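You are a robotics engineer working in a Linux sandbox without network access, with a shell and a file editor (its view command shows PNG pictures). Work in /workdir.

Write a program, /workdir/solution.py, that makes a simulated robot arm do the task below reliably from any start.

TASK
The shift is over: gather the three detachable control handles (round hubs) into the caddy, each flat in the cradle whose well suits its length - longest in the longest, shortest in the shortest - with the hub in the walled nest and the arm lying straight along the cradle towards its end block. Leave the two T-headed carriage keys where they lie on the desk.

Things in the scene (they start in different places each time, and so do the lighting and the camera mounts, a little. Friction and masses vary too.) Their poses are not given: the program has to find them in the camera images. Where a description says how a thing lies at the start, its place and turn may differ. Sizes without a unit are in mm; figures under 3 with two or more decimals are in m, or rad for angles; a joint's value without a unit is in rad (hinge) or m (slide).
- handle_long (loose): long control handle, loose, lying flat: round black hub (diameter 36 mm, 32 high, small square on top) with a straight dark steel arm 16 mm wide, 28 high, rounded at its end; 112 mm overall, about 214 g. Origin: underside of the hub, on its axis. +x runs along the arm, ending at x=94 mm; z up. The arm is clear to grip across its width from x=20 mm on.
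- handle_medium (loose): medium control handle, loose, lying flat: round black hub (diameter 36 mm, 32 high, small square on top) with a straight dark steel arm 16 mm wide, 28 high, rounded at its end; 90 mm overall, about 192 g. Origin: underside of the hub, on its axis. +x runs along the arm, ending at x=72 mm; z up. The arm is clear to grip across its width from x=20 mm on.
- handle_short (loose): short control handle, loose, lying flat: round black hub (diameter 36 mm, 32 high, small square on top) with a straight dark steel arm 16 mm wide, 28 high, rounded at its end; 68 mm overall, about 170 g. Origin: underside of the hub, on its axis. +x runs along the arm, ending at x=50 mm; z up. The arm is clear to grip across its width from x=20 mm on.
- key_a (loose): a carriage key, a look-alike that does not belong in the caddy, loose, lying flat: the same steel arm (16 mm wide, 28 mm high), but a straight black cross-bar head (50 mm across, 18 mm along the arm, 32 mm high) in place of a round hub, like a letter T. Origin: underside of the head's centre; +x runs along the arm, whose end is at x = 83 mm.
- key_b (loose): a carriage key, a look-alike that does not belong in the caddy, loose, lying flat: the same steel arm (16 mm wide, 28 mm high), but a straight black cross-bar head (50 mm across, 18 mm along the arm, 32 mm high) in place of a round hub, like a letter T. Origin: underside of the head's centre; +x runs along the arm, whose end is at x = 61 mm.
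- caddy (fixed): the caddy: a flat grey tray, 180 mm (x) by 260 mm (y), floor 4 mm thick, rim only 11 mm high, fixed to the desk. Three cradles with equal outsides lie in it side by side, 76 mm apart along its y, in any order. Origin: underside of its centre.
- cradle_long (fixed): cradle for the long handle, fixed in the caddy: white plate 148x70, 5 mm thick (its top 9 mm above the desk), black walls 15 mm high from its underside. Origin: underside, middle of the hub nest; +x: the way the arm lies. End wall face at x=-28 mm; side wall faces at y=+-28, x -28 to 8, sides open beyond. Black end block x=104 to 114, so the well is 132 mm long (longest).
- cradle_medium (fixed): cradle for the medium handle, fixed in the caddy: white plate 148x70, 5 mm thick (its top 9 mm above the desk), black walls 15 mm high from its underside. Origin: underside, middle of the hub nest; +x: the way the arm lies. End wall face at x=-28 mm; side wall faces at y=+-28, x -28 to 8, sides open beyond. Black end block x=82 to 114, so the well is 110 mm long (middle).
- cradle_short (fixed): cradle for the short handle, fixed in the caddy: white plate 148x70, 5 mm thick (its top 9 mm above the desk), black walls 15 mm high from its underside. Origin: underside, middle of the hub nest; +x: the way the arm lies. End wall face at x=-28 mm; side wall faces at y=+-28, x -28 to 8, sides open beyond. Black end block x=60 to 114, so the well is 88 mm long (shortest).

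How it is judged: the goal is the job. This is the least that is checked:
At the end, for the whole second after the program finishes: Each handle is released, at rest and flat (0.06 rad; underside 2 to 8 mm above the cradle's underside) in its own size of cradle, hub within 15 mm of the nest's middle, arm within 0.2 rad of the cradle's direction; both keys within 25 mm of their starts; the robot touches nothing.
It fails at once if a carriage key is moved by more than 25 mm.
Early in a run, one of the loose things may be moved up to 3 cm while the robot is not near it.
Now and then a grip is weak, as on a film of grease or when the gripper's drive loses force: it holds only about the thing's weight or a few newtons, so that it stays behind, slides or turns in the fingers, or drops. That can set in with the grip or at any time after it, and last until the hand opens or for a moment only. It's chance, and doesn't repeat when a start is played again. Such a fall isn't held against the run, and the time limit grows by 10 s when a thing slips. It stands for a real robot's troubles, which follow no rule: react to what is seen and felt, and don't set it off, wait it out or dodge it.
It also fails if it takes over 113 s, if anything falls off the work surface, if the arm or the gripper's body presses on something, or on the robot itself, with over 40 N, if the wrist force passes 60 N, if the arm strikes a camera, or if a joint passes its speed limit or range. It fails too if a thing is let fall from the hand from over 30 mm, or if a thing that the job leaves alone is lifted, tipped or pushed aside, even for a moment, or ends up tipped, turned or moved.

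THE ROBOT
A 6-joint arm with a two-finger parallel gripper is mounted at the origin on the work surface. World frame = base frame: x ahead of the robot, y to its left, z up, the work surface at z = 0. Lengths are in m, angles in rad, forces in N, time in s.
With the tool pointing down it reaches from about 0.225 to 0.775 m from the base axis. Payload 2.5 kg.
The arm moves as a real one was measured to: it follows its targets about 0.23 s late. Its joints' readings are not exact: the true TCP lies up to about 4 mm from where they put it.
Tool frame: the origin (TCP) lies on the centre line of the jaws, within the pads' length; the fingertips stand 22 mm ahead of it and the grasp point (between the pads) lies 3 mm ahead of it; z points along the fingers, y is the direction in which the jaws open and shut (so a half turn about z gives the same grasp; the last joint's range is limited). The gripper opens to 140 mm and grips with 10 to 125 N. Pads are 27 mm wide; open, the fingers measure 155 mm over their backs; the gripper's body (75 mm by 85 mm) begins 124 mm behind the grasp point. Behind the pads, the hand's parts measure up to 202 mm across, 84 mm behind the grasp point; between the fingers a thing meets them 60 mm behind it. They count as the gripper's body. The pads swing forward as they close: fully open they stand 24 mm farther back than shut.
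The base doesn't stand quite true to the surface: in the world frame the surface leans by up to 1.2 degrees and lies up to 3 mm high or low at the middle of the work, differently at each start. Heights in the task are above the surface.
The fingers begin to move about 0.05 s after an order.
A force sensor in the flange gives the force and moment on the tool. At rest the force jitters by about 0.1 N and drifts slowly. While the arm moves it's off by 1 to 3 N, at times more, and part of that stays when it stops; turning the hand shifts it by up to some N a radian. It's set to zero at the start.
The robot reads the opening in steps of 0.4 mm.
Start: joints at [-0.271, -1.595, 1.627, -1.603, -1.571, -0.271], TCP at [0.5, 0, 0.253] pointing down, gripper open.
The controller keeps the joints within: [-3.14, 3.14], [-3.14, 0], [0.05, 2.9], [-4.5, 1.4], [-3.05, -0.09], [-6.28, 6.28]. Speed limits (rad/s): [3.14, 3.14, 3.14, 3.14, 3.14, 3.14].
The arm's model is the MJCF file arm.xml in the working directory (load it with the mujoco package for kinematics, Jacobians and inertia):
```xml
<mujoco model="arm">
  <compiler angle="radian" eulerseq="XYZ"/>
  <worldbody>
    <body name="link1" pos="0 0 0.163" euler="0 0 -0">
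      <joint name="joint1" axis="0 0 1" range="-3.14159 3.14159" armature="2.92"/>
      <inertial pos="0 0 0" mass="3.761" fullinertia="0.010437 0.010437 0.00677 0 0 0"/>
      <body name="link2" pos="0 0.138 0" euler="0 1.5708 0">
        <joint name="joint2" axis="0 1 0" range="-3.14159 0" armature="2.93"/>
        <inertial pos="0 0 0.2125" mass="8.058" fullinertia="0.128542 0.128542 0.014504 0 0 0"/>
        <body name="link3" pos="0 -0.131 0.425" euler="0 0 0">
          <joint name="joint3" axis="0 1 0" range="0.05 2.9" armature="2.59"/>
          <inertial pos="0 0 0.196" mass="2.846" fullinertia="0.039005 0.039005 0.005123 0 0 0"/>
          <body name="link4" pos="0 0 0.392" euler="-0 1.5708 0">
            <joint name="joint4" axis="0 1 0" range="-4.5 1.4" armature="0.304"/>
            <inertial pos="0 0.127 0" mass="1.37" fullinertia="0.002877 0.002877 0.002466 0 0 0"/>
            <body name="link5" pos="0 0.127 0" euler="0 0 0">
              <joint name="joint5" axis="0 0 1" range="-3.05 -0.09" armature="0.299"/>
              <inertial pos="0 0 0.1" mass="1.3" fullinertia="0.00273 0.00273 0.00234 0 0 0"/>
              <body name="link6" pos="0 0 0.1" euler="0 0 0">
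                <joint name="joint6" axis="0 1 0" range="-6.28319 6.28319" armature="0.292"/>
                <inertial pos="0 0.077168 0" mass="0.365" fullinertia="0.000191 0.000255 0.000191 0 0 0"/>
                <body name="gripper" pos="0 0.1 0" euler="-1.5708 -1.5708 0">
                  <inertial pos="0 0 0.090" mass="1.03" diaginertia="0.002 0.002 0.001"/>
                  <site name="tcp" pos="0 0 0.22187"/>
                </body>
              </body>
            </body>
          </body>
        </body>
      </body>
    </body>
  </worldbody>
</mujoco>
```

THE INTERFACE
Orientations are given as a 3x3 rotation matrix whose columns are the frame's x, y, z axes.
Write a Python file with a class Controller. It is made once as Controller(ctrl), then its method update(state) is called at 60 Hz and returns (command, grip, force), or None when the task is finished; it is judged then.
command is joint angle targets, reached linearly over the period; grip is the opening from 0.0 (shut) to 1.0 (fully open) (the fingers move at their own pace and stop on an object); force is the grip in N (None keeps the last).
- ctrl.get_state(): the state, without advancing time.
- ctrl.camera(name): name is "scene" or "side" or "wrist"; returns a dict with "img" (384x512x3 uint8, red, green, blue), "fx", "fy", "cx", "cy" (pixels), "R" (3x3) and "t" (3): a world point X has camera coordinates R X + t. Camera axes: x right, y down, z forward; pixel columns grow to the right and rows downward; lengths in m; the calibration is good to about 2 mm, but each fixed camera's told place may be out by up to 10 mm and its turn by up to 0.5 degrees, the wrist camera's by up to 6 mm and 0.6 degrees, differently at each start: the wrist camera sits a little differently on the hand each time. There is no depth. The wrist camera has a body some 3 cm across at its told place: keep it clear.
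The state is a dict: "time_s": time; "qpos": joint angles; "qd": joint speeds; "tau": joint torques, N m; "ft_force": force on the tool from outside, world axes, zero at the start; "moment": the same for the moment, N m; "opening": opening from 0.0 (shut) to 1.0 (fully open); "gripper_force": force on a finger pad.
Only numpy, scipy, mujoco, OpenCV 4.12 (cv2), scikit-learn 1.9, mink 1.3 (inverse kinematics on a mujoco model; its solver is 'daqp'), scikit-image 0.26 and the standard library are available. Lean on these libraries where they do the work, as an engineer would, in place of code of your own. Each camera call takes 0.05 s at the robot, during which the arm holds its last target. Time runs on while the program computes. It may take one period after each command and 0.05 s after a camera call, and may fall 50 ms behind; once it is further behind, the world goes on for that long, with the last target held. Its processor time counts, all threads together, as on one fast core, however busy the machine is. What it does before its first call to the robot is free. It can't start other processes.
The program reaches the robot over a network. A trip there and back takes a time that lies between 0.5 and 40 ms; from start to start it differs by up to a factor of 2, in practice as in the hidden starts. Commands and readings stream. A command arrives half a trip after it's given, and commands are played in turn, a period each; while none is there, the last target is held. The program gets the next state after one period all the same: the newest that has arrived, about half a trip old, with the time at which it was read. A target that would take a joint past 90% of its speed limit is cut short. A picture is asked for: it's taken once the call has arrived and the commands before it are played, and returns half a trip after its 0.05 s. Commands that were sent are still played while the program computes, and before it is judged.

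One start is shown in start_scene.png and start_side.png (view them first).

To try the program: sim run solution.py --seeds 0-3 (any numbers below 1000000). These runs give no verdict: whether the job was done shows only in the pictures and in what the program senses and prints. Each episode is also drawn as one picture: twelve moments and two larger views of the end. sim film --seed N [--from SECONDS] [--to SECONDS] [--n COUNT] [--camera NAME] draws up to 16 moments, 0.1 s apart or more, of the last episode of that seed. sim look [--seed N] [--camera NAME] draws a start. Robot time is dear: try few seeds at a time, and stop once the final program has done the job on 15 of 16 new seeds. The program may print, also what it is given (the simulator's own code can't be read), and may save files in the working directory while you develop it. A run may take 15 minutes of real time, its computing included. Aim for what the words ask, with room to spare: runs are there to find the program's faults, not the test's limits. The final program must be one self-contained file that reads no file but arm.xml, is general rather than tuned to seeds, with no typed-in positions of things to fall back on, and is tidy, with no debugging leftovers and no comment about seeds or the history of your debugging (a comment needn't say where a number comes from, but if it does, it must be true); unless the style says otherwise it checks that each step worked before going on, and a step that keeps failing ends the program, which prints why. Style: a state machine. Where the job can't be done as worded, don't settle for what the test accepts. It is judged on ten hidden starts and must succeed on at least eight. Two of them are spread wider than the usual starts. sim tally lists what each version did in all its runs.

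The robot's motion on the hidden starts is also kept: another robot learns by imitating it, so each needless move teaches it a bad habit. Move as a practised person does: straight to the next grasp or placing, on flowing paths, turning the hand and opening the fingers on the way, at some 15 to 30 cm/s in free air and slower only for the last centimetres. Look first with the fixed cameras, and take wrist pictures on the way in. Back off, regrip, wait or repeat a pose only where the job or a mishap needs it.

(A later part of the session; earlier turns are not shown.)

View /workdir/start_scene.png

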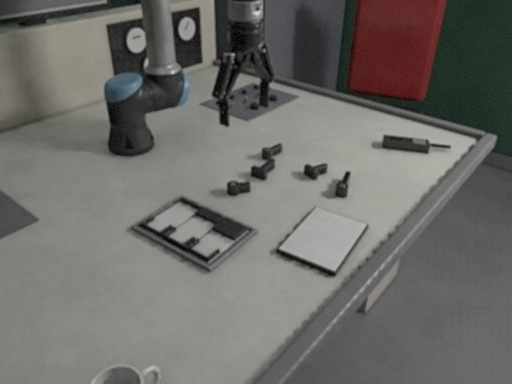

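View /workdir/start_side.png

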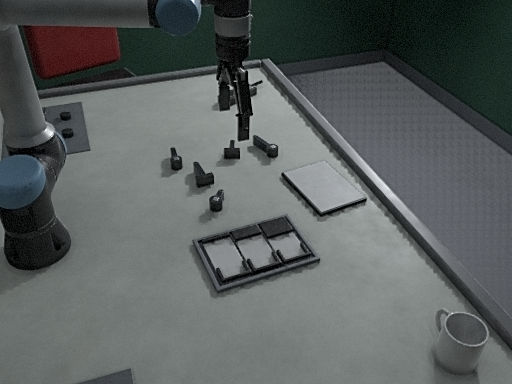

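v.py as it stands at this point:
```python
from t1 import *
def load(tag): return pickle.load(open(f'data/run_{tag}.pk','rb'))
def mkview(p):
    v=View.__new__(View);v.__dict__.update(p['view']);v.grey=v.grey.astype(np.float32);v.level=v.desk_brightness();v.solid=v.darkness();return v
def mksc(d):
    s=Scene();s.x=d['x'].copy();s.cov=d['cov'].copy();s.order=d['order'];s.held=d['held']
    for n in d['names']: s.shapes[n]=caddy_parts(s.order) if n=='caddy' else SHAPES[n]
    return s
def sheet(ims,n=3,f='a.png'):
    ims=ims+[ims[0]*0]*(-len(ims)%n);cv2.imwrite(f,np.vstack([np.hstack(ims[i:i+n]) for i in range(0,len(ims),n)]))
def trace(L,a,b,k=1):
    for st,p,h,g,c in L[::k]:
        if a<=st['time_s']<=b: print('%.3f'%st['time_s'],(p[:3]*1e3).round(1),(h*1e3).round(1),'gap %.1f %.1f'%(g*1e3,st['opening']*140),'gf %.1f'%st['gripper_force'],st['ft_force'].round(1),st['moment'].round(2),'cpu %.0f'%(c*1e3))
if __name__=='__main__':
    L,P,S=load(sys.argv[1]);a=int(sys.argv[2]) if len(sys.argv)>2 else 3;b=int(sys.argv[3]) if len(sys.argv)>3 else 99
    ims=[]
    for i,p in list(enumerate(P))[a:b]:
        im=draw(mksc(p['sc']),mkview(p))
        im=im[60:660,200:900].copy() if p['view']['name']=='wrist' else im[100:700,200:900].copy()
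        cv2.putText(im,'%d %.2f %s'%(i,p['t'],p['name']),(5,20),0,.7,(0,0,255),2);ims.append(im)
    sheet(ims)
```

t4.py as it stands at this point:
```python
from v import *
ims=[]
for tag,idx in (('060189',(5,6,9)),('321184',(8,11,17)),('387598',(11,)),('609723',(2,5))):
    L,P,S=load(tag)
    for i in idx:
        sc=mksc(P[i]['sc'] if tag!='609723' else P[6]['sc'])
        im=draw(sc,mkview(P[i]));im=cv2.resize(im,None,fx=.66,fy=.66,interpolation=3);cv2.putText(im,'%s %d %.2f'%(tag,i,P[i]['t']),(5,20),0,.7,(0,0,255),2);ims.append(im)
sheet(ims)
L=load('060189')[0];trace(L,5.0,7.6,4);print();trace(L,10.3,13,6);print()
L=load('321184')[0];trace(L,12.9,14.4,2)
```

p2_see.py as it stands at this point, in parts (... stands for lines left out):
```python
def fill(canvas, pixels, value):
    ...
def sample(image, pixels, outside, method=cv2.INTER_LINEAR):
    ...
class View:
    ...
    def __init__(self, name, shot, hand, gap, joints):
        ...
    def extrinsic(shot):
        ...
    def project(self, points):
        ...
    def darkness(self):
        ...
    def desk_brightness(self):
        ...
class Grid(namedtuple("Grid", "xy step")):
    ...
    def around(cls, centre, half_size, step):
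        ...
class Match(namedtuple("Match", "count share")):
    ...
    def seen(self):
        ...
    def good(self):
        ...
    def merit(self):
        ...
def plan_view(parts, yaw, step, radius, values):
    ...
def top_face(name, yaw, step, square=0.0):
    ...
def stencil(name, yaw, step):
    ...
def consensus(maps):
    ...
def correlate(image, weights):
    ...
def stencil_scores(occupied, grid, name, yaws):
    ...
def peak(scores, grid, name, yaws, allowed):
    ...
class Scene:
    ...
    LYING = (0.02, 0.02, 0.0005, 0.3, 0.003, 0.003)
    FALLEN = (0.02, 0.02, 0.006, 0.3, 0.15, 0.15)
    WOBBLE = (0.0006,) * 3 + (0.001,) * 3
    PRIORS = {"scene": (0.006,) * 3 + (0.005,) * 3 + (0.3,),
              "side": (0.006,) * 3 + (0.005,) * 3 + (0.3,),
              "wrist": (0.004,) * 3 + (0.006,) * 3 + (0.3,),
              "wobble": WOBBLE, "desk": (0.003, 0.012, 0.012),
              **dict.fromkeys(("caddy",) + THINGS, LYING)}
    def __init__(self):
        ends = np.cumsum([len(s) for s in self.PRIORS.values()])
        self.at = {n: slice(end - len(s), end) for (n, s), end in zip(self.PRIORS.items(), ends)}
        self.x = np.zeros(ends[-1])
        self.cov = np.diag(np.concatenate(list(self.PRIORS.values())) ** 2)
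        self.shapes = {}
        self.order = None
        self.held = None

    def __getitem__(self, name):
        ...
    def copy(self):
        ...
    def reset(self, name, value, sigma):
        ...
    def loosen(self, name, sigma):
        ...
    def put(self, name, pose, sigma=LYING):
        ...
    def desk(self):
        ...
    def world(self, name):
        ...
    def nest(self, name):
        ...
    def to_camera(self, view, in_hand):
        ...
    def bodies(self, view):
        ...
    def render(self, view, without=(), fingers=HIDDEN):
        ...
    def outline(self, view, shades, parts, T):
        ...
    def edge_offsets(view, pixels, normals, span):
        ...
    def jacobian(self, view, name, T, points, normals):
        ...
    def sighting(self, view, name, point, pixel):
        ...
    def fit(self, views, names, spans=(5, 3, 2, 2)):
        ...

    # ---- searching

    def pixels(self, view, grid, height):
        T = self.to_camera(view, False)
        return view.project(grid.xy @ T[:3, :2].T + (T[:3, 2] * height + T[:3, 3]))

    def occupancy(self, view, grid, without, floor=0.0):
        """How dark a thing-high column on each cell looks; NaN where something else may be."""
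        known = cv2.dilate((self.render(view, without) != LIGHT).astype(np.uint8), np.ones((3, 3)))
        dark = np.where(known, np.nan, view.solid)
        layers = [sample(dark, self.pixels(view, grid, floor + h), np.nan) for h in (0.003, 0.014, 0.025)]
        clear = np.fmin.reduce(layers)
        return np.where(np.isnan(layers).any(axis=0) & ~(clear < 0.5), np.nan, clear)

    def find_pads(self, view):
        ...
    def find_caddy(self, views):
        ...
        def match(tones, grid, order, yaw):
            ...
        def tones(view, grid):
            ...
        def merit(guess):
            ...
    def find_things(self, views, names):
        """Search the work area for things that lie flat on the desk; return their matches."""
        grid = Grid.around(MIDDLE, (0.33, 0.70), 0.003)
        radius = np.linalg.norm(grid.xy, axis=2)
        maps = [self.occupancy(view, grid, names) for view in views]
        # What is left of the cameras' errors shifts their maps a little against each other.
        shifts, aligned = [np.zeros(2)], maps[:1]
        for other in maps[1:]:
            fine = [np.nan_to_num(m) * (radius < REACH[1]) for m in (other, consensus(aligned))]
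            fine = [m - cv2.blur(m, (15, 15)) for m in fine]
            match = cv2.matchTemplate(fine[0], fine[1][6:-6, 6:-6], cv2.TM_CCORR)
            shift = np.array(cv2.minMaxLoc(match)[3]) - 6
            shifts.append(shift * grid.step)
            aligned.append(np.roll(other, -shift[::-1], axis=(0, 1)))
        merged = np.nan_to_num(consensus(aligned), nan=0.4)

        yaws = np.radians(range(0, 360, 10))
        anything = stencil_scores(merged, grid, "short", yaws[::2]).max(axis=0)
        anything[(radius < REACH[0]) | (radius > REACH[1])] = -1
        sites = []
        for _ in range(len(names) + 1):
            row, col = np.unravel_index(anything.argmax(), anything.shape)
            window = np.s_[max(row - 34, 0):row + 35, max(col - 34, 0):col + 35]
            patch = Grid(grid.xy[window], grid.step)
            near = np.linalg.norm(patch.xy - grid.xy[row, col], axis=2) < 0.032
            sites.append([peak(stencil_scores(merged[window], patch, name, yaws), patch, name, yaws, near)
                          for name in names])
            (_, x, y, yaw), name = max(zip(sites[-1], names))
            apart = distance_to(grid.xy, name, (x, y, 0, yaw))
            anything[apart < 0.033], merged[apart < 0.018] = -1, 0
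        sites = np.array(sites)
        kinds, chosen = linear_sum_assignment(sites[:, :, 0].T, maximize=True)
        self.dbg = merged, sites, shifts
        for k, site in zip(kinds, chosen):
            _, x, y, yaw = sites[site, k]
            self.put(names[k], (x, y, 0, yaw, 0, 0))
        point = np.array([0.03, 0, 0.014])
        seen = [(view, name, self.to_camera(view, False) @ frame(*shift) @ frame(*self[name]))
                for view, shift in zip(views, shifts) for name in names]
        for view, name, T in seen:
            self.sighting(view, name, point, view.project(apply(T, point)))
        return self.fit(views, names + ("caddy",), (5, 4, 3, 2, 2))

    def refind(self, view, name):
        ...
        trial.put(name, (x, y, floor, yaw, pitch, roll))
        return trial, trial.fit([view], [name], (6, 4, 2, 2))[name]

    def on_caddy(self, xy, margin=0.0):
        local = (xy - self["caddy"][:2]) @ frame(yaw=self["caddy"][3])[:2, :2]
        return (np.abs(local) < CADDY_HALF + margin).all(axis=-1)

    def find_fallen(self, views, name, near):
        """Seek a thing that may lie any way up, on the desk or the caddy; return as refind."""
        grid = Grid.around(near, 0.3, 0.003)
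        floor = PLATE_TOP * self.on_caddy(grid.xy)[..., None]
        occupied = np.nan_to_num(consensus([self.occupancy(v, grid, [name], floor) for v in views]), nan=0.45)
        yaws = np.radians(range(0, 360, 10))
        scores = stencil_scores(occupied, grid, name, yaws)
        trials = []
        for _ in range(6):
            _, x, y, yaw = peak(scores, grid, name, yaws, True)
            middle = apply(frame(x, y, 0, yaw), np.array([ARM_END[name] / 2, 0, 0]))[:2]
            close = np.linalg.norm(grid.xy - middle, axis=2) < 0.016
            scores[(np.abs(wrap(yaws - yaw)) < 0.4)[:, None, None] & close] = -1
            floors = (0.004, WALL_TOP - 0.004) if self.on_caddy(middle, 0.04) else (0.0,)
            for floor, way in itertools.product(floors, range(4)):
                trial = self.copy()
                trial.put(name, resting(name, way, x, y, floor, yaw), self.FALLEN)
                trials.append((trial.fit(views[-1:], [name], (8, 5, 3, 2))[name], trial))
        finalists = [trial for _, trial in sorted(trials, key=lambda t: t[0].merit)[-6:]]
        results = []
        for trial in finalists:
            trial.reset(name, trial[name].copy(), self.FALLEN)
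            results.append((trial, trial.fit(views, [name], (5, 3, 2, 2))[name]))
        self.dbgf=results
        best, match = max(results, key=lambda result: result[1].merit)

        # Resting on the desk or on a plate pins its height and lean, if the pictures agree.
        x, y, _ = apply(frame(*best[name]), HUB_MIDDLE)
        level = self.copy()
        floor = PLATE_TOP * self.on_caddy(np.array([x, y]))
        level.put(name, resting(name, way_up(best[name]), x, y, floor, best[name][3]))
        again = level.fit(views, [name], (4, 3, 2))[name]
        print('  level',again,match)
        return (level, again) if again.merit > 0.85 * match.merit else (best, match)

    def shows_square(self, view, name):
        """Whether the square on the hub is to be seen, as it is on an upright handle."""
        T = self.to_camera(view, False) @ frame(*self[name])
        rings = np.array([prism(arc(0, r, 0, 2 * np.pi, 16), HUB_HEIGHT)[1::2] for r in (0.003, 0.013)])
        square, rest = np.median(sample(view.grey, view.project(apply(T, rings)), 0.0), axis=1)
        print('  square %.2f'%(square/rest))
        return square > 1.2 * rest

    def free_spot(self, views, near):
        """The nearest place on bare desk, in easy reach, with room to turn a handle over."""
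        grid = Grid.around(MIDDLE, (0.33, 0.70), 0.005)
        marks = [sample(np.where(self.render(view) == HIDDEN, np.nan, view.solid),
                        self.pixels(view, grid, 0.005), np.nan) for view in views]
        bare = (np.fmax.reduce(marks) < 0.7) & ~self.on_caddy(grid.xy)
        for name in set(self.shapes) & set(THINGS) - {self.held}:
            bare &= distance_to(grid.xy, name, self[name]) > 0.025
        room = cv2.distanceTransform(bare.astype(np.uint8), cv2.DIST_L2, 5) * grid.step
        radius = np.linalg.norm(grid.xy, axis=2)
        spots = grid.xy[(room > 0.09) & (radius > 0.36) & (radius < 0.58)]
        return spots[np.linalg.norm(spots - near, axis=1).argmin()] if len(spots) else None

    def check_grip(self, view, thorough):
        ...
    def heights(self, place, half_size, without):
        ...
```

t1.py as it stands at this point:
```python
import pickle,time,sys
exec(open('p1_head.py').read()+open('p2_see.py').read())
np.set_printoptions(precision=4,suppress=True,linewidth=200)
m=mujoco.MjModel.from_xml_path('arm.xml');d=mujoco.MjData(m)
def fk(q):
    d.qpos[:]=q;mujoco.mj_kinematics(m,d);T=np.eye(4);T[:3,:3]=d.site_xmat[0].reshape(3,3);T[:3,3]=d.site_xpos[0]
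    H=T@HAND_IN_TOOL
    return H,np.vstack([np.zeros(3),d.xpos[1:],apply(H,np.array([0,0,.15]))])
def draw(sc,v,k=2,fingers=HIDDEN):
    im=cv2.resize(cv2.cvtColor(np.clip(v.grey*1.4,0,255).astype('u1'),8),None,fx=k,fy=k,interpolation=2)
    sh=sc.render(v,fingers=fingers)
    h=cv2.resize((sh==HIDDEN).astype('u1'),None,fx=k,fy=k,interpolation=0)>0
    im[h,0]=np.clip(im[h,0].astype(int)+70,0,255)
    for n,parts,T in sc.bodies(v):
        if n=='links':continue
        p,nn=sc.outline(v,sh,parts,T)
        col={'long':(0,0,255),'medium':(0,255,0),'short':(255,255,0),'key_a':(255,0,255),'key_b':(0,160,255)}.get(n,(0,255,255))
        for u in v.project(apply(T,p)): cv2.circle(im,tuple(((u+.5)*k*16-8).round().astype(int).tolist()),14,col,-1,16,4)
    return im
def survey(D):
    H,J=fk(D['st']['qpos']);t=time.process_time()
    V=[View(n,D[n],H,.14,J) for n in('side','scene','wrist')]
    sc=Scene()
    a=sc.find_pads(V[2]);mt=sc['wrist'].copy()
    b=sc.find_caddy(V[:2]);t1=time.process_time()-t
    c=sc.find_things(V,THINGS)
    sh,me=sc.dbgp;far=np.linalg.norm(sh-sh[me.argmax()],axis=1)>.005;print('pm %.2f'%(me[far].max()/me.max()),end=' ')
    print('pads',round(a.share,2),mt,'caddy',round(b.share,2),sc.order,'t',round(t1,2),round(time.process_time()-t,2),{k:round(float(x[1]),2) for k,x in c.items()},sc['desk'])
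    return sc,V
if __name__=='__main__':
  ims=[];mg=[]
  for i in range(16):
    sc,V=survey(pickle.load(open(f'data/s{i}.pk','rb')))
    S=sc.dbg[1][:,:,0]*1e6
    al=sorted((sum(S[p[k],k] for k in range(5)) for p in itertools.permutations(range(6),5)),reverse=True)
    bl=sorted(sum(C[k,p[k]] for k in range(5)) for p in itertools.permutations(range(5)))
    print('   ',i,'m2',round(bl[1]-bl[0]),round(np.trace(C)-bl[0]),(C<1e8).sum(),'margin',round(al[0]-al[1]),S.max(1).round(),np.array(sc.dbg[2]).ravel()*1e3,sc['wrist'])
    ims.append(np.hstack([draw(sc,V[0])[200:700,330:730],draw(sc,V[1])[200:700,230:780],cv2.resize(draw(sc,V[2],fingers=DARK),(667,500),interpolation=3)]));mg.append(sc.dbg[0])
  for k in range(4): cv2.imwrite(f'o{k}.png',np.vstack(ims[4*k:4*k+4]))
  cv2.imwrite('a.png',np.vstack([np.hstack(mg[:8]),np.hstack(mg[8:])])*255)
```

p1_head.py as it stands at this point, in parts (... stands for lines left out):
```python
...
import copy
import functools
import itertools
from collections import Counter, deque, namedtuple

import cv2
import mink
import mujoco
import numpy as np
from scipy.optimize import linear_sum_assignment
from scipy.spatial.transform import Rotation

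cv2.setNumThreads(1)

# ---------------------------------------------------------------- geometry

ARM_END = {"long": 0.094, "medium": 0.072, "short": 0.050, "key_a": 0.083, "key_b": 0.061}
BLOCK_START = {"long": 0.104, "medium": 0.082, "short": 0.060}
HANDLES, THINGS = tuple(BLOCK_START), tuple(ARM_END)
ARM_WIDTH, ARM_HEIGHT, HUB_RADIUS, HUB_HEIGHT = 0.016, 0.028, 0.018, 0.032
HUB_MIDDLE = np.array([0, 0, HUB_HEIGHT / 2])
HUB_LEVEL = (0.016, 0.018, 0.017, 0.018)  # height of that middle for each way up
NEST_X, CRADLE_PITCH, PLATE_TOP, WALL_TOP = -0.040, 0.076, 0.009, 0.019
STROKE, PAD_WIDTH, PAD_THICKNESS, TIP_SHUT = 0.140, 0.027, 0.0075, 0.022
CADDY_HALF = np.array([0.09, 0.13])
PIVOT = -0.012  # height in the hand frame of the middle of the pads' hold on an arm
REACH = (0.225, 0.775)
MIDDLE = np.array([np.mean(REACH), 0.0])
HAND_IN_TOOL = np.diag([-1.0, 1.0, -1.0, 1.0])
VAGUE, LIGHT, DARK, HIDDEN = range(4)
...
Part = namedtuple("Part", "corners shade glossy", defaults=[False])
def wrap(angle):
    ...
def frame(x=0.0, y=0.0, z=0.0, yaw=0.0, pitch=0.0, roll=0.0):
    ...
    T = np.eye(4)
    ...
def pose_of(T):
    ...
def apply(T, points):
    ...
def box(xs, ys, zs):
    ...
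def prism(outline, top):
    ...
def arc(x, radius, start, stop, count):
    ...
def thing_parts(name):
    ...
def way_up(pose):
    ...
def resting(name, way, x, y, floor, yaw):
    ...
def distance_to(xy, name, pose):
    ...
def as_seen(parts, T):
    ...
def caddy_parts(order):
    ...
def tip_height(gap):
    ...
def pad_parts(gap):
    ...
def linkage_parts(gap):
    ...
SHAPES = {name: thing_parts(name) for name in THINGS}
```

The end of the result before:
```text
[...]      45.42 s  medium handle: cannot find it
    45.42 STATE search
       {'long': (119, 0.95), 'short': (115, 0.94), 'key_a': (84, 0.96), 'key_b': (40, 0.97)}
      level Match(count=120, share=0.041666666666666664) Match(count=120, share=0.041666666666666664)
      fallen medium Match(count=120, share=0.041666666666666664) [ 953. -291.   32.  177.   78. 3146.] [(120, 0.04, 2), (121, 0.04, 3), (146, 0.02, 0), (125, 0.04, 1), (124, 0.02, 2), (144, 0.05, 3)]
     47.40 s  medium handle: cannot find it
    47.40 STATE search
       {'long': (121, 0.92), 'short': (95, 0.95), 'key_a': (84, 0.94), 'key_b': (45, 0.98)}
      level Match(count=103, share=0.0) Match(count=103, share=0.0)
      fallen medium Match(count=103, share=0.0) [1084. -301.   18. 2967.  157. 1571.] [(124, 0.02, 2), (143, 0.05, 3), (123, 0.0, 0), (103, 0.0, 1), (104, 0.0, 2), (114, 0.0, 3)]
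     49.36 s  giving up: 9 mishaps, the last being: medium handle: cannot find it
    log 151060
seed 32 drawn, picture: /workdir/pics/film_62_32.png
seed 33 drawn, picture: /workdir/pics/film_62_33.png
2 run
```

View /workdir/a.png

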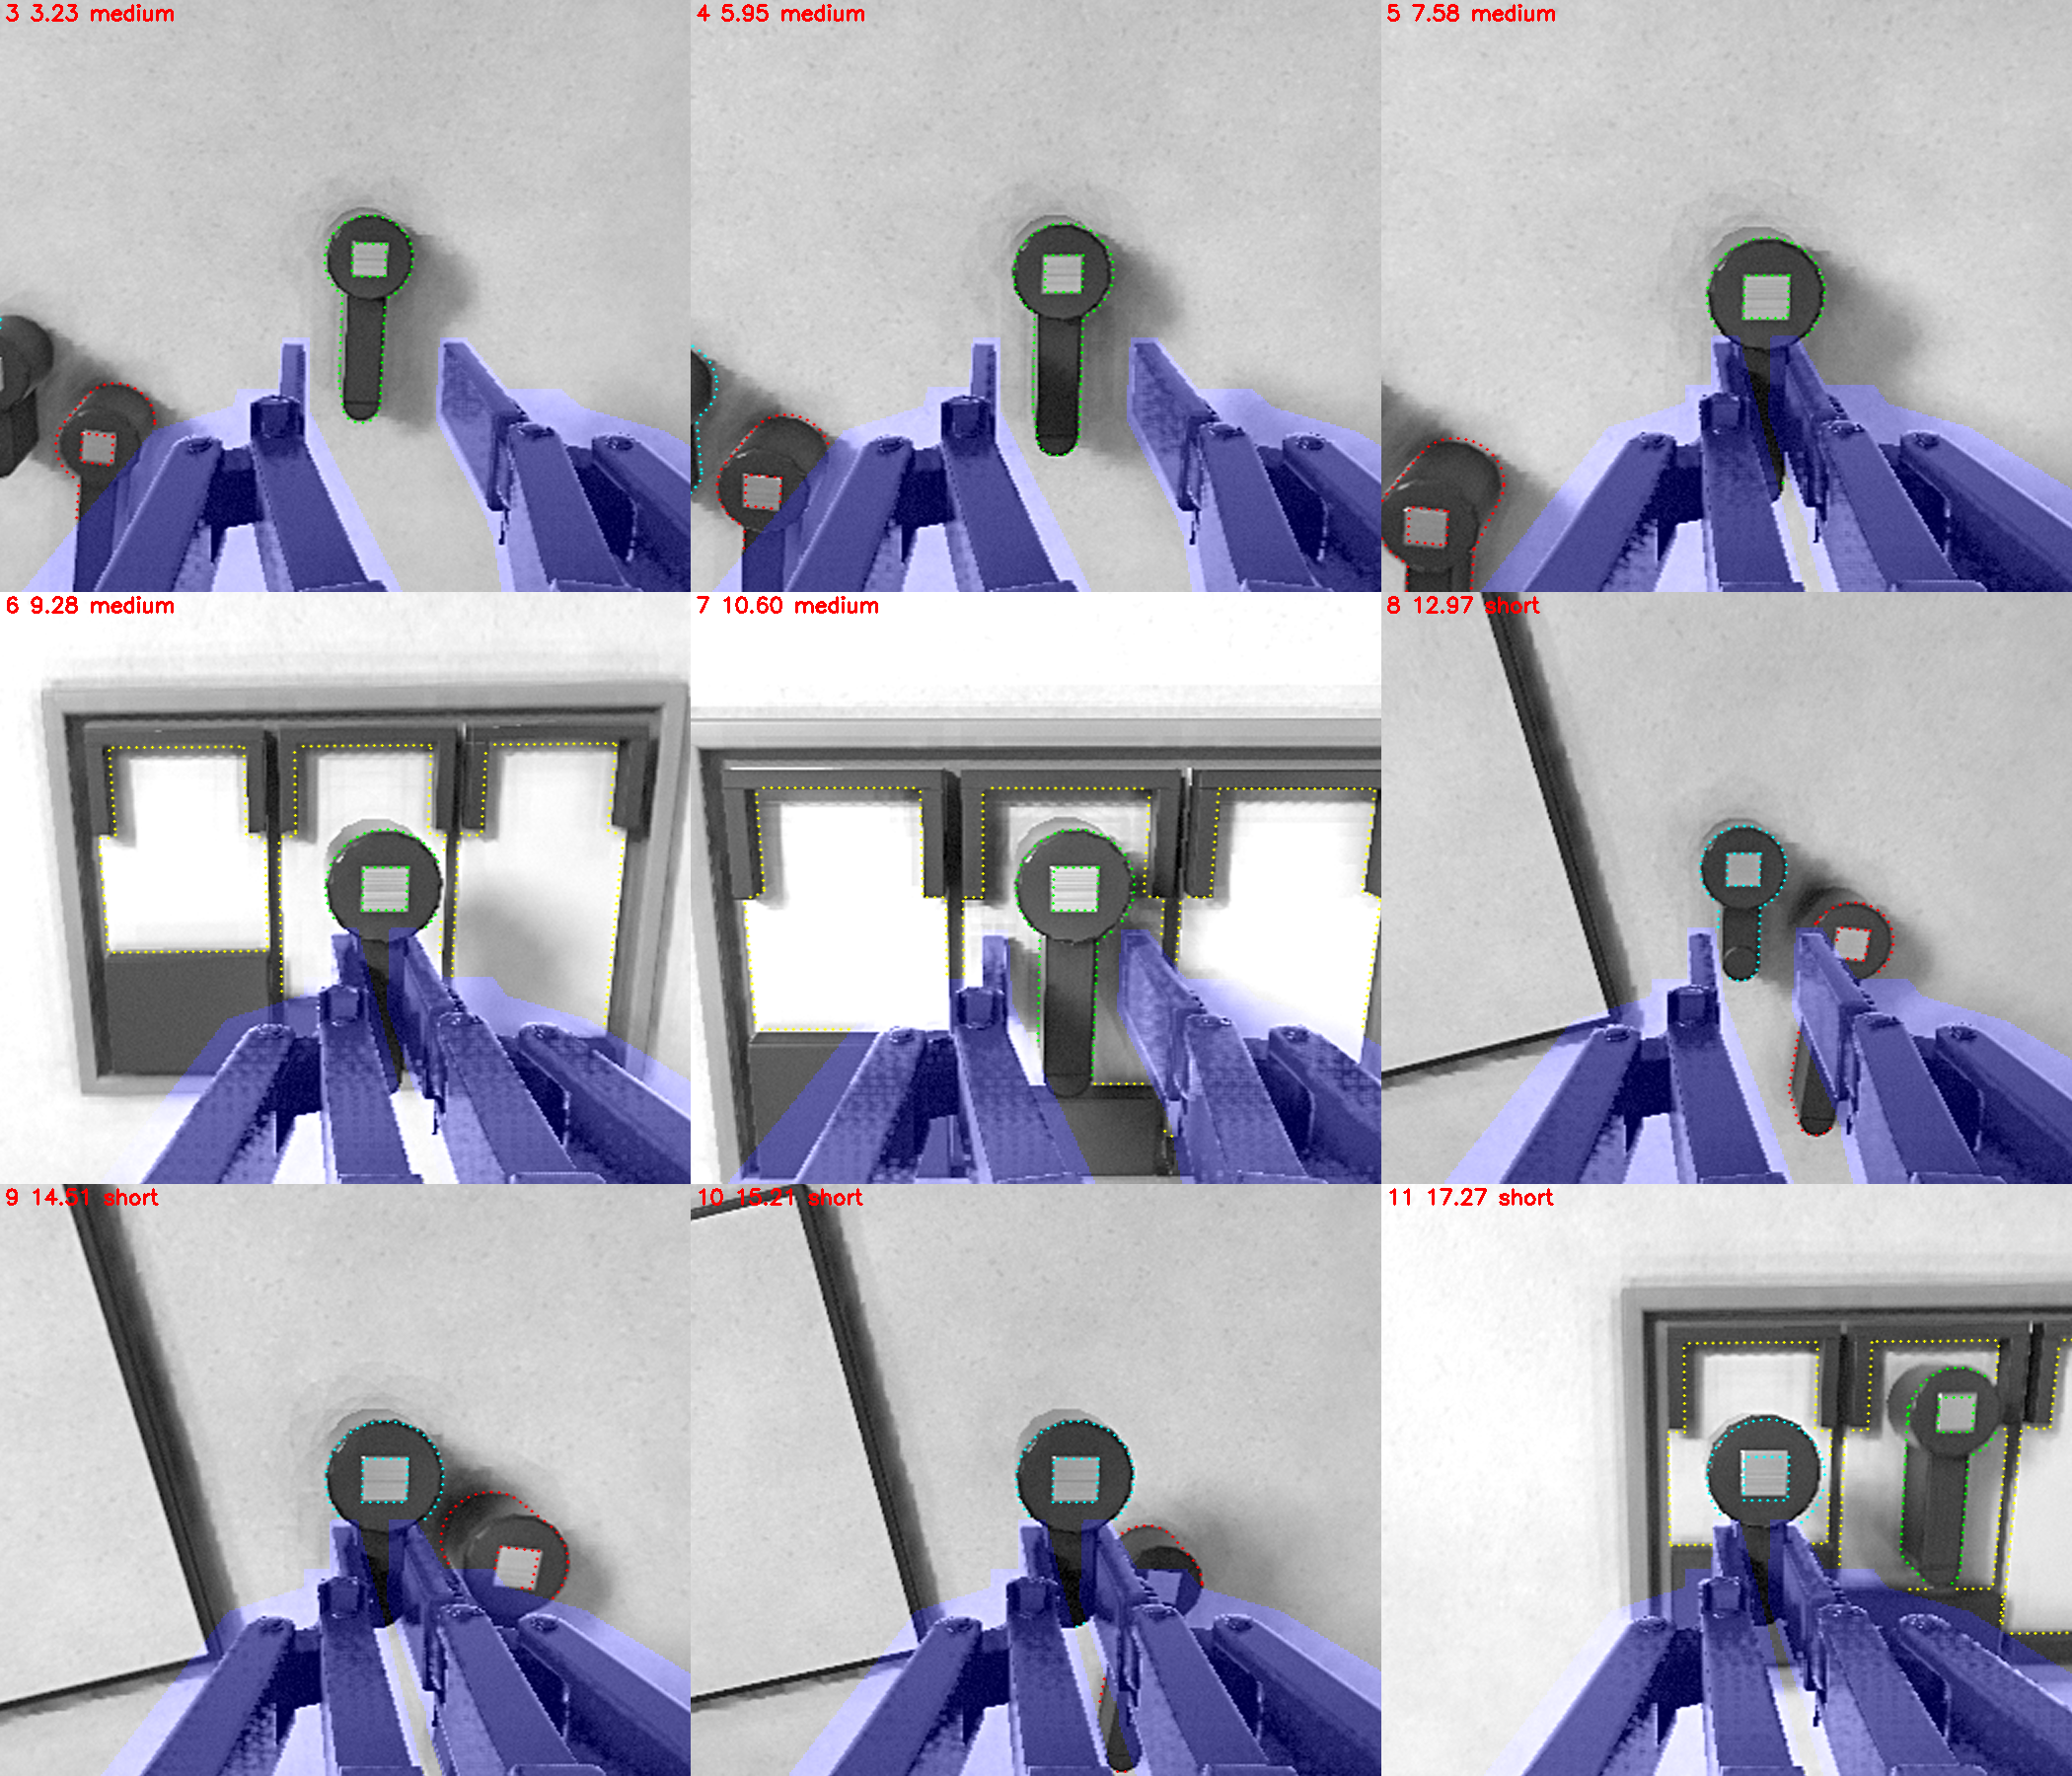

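```bash
cd /workdir; cat > t4.py <<'E'
from v import *
ims=[]
for tag,ts in (('201265',(6.5,8,11,14)),('151060',(8,11.2,32.4,34))):
    L,P,S=load(tag)
    for t in ts:
        i=min(i for i,p in enumerate(P) if p['t']>=t and p['view']['name']=='wrist')
        for j in ([i] if P[i-1]['view']['name']=='wrist' else [i-2,i]):
            im=cv2.cvtColor(np.clip(P[j]['view']['grey']*1.4,0,255).astype('u1'),8);cv2.putText(im,'%s %d %.2f'%(tag,j,P[j]['t']),(5,20),0,.7,(0,0,255),2);ims.append(im)
sheet(ims,4)
E
python t4.py
```

View /workdir/a.png

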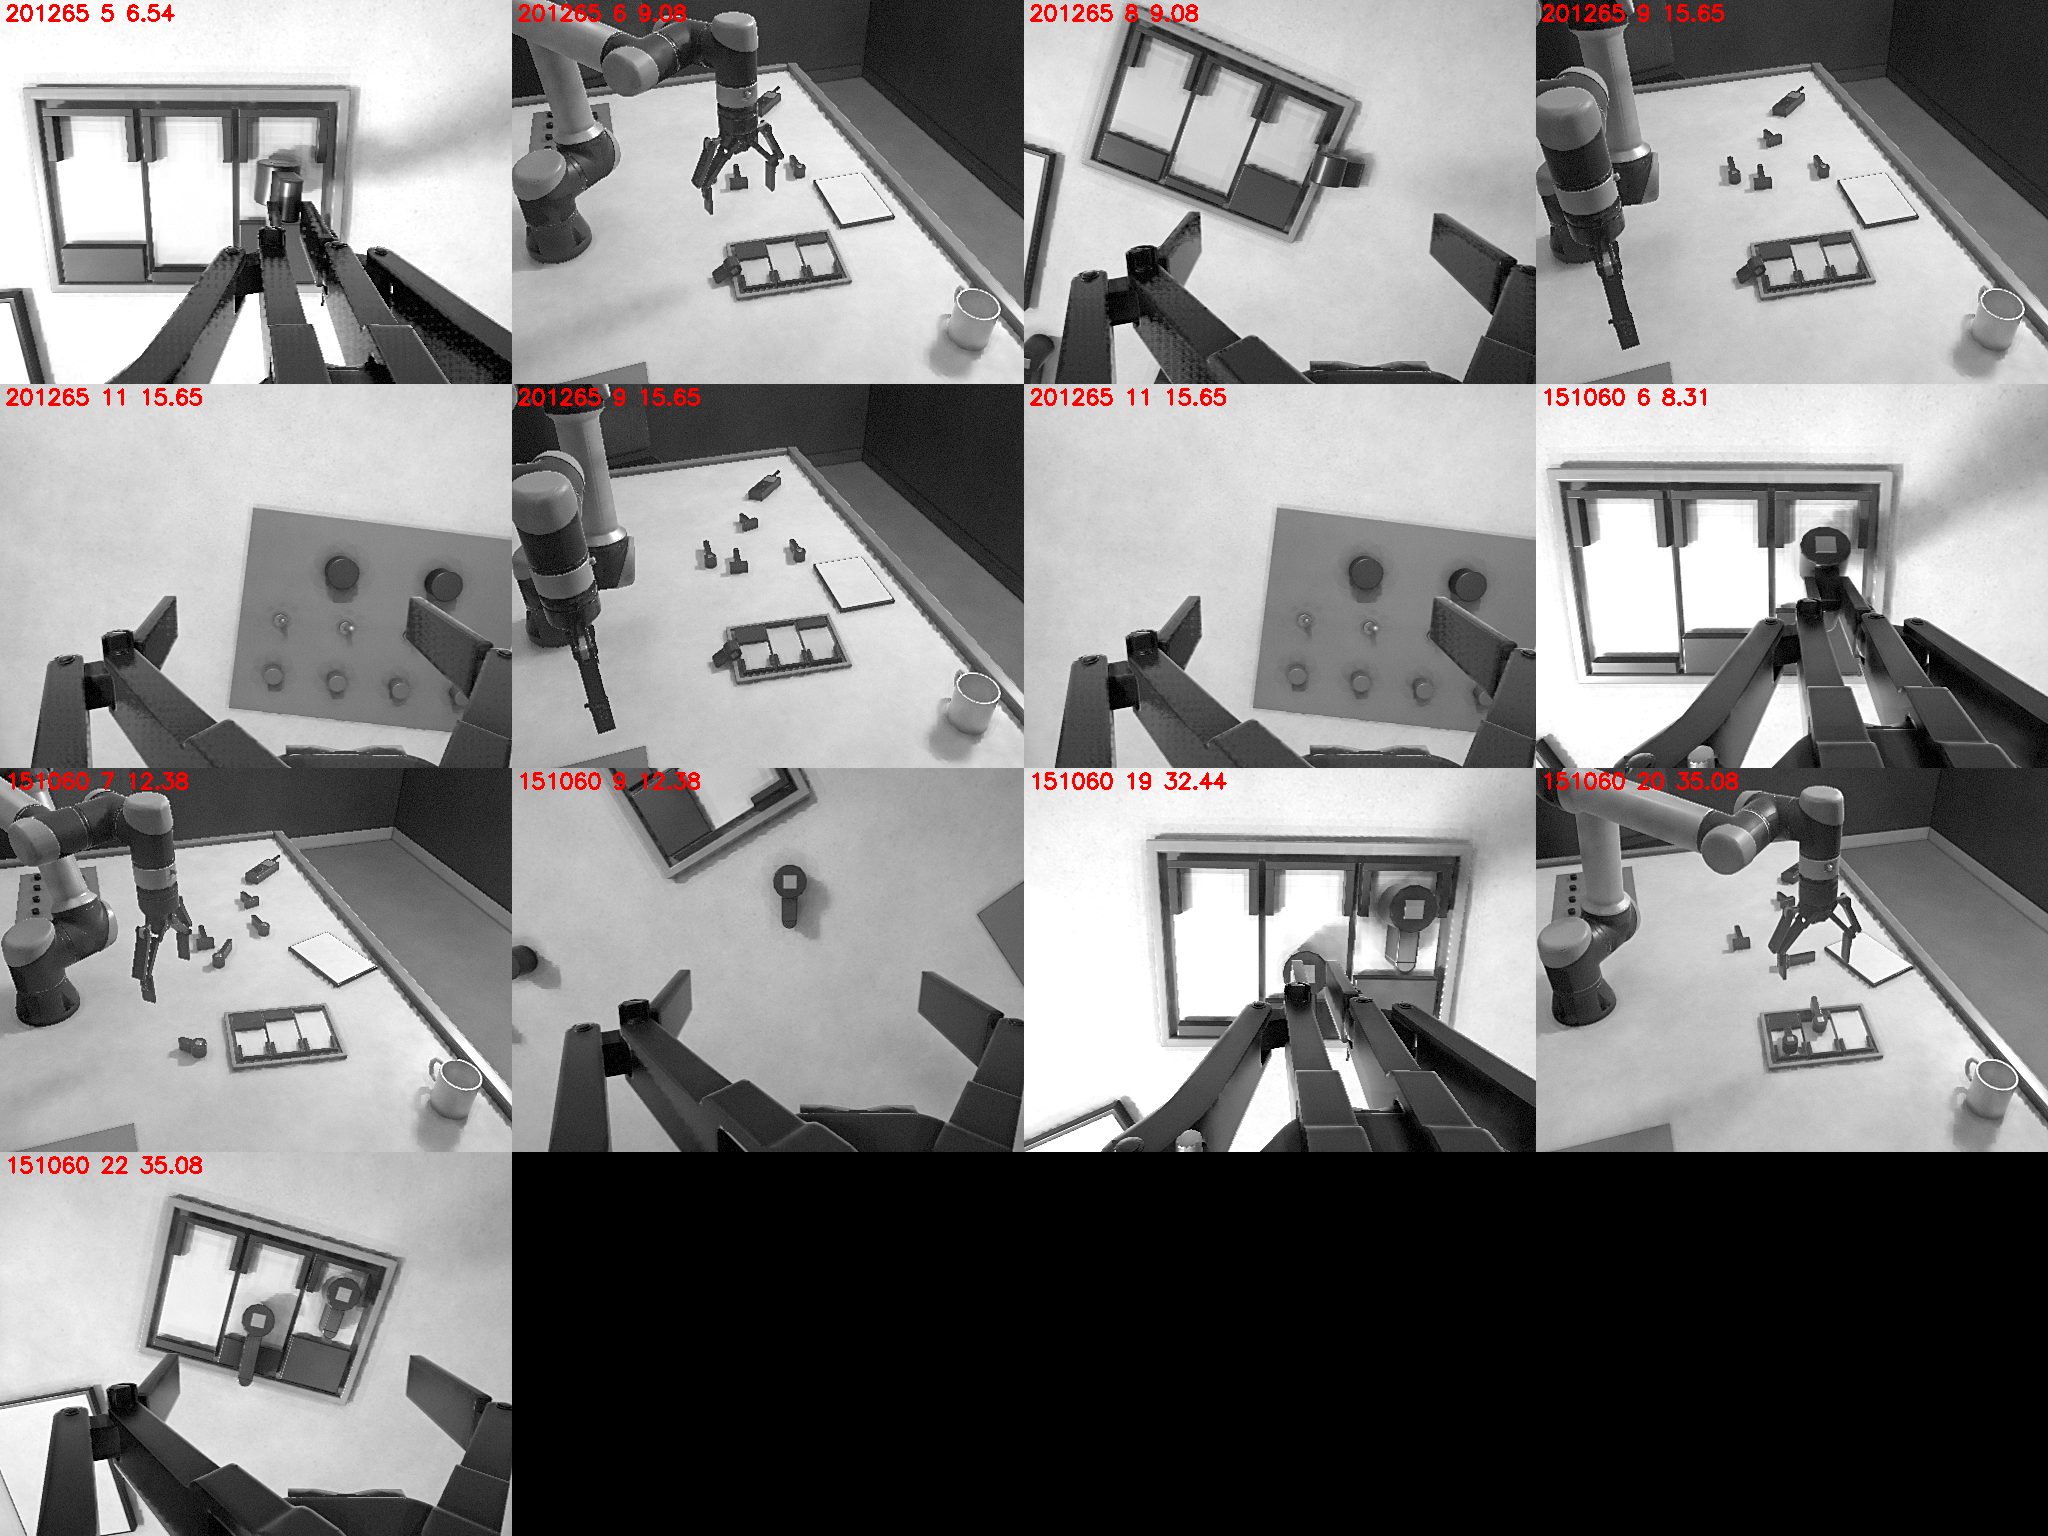

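```bash
cd /workdir; python - <<'E'
s=open('p2_see.py').read()
a=s.index("    def find_fallen(");b=s.index("        self.dbgf=results")
s=s[:a]+'''    def note_clutter(self, views):
        """Remember what else is dark in the fixed cameras' pictures."""
        self.clutter = {v.name: (v, (v.solid > 0.6) & (self.render(v) == LIGHT)) for v in views}

    def evidence(self, view):
        """For each pixel, how much it speaks for or against something new being there."""
        shades = self.render(view)
        votes = np.maximum(np.clip((0.85 - view.grey / view.level) / 0.2, -1, 1), 2 * view.solid - 1)
        votes[shades != LIGHT] = np.minimum(votes, 0)[shades != LIGHT]
        votes[shades == HIDDEN] = 0
        if view.name in self.clutter:
            votes[self.clutter[view.name][1]] = -0.2
        return np.where(votes < 0, 1.5 * votes, votes)

    def likely_axes(self, views, name, near):
        """Guesses (hub's middle, yaw, pitch) for a thing that is missing from the scene."""
        grid, layers = Grid.around(near, 0.25, 0.003), np.arange(0, 0.075, 0.003)
        volume = sum(np.stack([sample(votes, self.pixels(view, grid, z), 0.0) for z in layers], axis=2)
                     for view, votes in ((view, self.evidence(view)) for view in views))
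        radius = np.linalg.norm(grid.xy, axis=2)
        hubs = ndimage.uniform_filter(volume, 9)
        hubs[(radius < REACH[0]) | (radius > REACH[1])] = hubs[:, :, layers < 0.014] = -np.inf
        arms = ndimage.uniform_filter(volume, 4)
        turns = box(np.radians(range(0, 360, 8)), np.arange(-0.72, 0.73, 0.12), (0,))[:, :2]
        directions = Rotation.from_euler("ZY", turns).apply((1, 0, 0))
        reach = directions[:, None] * np.arange(0.021, ARM_END[name] - 0.004, 0.005)[:, None]
        guesses = []
        for cell in peak_local_max(hubs, 3, num_peaks=14, exclude_border=False):
            hub = np.append(grid.xy[cell[0], cell[1]], layers[cell[2]])
            where = cell[:, None, None] + np.moveaxis(reach[..., [1, 0, 2]], 2, 0) / grid.step
            scores = 12 * hubs[tuple(cell)] + ndimage.map_coordinates(arms, where, order=1, cval=-3).sum(axis=1)
            scores[hub[2] + reach[:, -1, 2] < 0.006] = -np.inf
            for _ in range(3):
                k = scores.argmax()
                guesses.append((scores[k], hub, *turns[k]))
                scores[directions @ directions[k] > 0.93] = -np.inf
        return [guess[1:] for guess in sorted(guesses, key=lambda g: -g[0])[:10]]

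    def find_fallen(self, views, name, ways):
        """Seek a thing in 3-D round where it was, in the given ways up; return as refind."""
        results = []
        for (hub, yaw, pitch), way in itertools.product(self.likely_axes(views, name, self[name][:2]), ways):
            trial = self.copy()
            trial.put(name, pose_of(frame(*hub, yaw, pitch, way * np.pi / 2) @ frame(*-HUB_MIDDLE)), self.FALLEN)
            results.append((trial, trial.fit(views, [name], (6, 4, 2))[name]))
        finalists, results = sorted(results, key=lambda result: result[1].merit)[-8:], []
        for rough, _ in finalists:
            trial = self.copy()
            trial.put(name, rough[name], self.FALLEN)
            results.append((trial, trial.fit(views, [name], (5, 3, 2, 2))[name]))
'''+s[b:]
a=s.index("    def free_spot(");b=s.index("        for name in set(self.shapes)")
s=s[:a]+'''    def free_spot(self, near):
        """The nearest place on bare desk, in easy reach, with room to turn a handle over."""
        grid = Grid.around(MIDDLE, (0.33, 0.70), 0.005)
        bare = ~self.on_caddy(grid.xy)
        for view, marks in self.clutter.values():
            bare &= sample(marks.astype(np.float32), self.pixels(view, grid, 0.005), 0.0) < 0.5
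'''+s[b:]
s=s.replace("        self.held = None\n","        self.held = None\n        self.clutter = {}\n",1)
s=s.replace("def occupancy(self, view, grid, without, floor=0.0):","def occupancy(self, view, grid):").replace("self.render(view, without) != LIGHT).astype","self.render(view) != LIGHT).astype").replace("floor + h)","h)").replace("self.occupancy(view, grid, names)","self.occupancy(view, grid)")
open('p2_see.py','w').write(s)
s=open('p1_head.py').read().replace("from scipy.optimize","from scipy import ndimage\nfrom scipy.optimize").replace("import Rotation\n","import Rotation\nfrom skimage.feature import peak_local_max\n");open('p1_head.py','w').write(s)
E
cat > t7.py <<'E'
from v import *
def test(tag,i,name=None):
    L,P,S=load(tag);s0=mksc(P[3]['sc']);s0.note_clutter([mkview(p) for p in P[:2]])
    sc=mksc(P[i]['sc']);sc.clutter=s0.clutter;name=name or P[i]['name'];sc.held=None;sc.shapes.pop(name,None)
    V=[mkview(p) for p in P[i-2:i+1]];t=time.process_time()
    tr,m=sc.find_fallen(V,name,range(4))
    print(tag,i,name,m,tr[name].round(3),round(time.process_time()-t,2),[(m.count,round(m.share,2),way_up(t[name])) for t,m in sc.dbgf])
    out=[]
    for v in V:
        u=v.project(apply(tr.to_camera(v,False)@frame(*tr[name]),np.array([.02,0,.016])));k=3 if v.name=='wrist' else 6
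        out.append(cv2.getRectSubPix(draw(tr,v,k),(480,400),(float(u[0]*k),float(u[1]*k))))
    return np.hstack(out)
if __name__=='__main__': sheet([test(*a) for a in eval(sys.argv[1])],1)
E
python t7.py "[('201265',8),('151060',9),('151060',22),('151060',25),('321184',11)]"
```

View /workdir/a.png

```text
  level Match(count=90, share=0.23333333333333334) Match(count=79, share=0.6962025316455697)
201265 8 short Match(count=79, share=0.6962025316455697) [ 0.343 -0.241  0.018  0.421 -0.756  3.226] 1.01 [(82, 0.43, 3), (52, 0.27, 2), (86, 0.27, 3), (81, 0.49, 3), (70, 0.47, 2), (81, 0.65, 3), (98, 0.58, 0), (79, 0.7, 2)]
  level Match(count=148, share=0.9864864864864865) Match(count=149, share=0.9932885906040269)
151060 9 short Match(count=148, share=0.9864864864864865) [ 0.324 -0.262  0.     2.488 -0.     0.   ] 0.95 [(43, 0.42, 0), (134, 0.63, 1), (152, 0.68, 0), (122, 0.98, 2), (121, 0.84, 2), (122, 0.98, 2), (149, 0.99, 0), (148, 0.99, 0)]
  level Match(count=119, share=0.5546218487394958) Match(count=114, share=0.6666666666666666)
151060 22 medium Match(count=114, share=0.6666666666666666) [ 0.525 -0.257  0.012  0.846  0.12   0.079] 0.95 [(40, 0.35, 2), (71, 0.49, 2), (45, 0.31, 1), (56, 0.38, 0), (41, 0.41, 3), (52, 0.38, 1), (114, 0.67, 0), (86, 0.64, 2)]
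  level Match(count=88, share=0.10227272727272728) Match(count=65, share=0.36923076923076925)
151060 25 medium Match(count=65, share=0.36923076923076925) [ 0.63  -0.338  0.022 -2.278 -0.761  3.329] 0.9 [(72, 0.22, 2), (75, 0.27, 2), (102, 0.29, 3), (64, 0.3, 2), (84, 0.39, 3), (69, 0.28, 1), (76, 0.33, 2), (65, 0.37, 2)]
  level Match(count=0, share=0.0) Match(count=0, share=0.0)
321184 11 short Match(count=0, share=0.0) [-0.22   0.063 -0.001  0.14   0.12   0.   ] 0.72 [(0, 0.0, 0), (0, 0.0, 1), (0, 0.0, 2), (0, 0.0, 3), (0, 0.0, 0), (0, 0.0, 1), (0, 0.0, 2), (0, 0.0, 3)]
```

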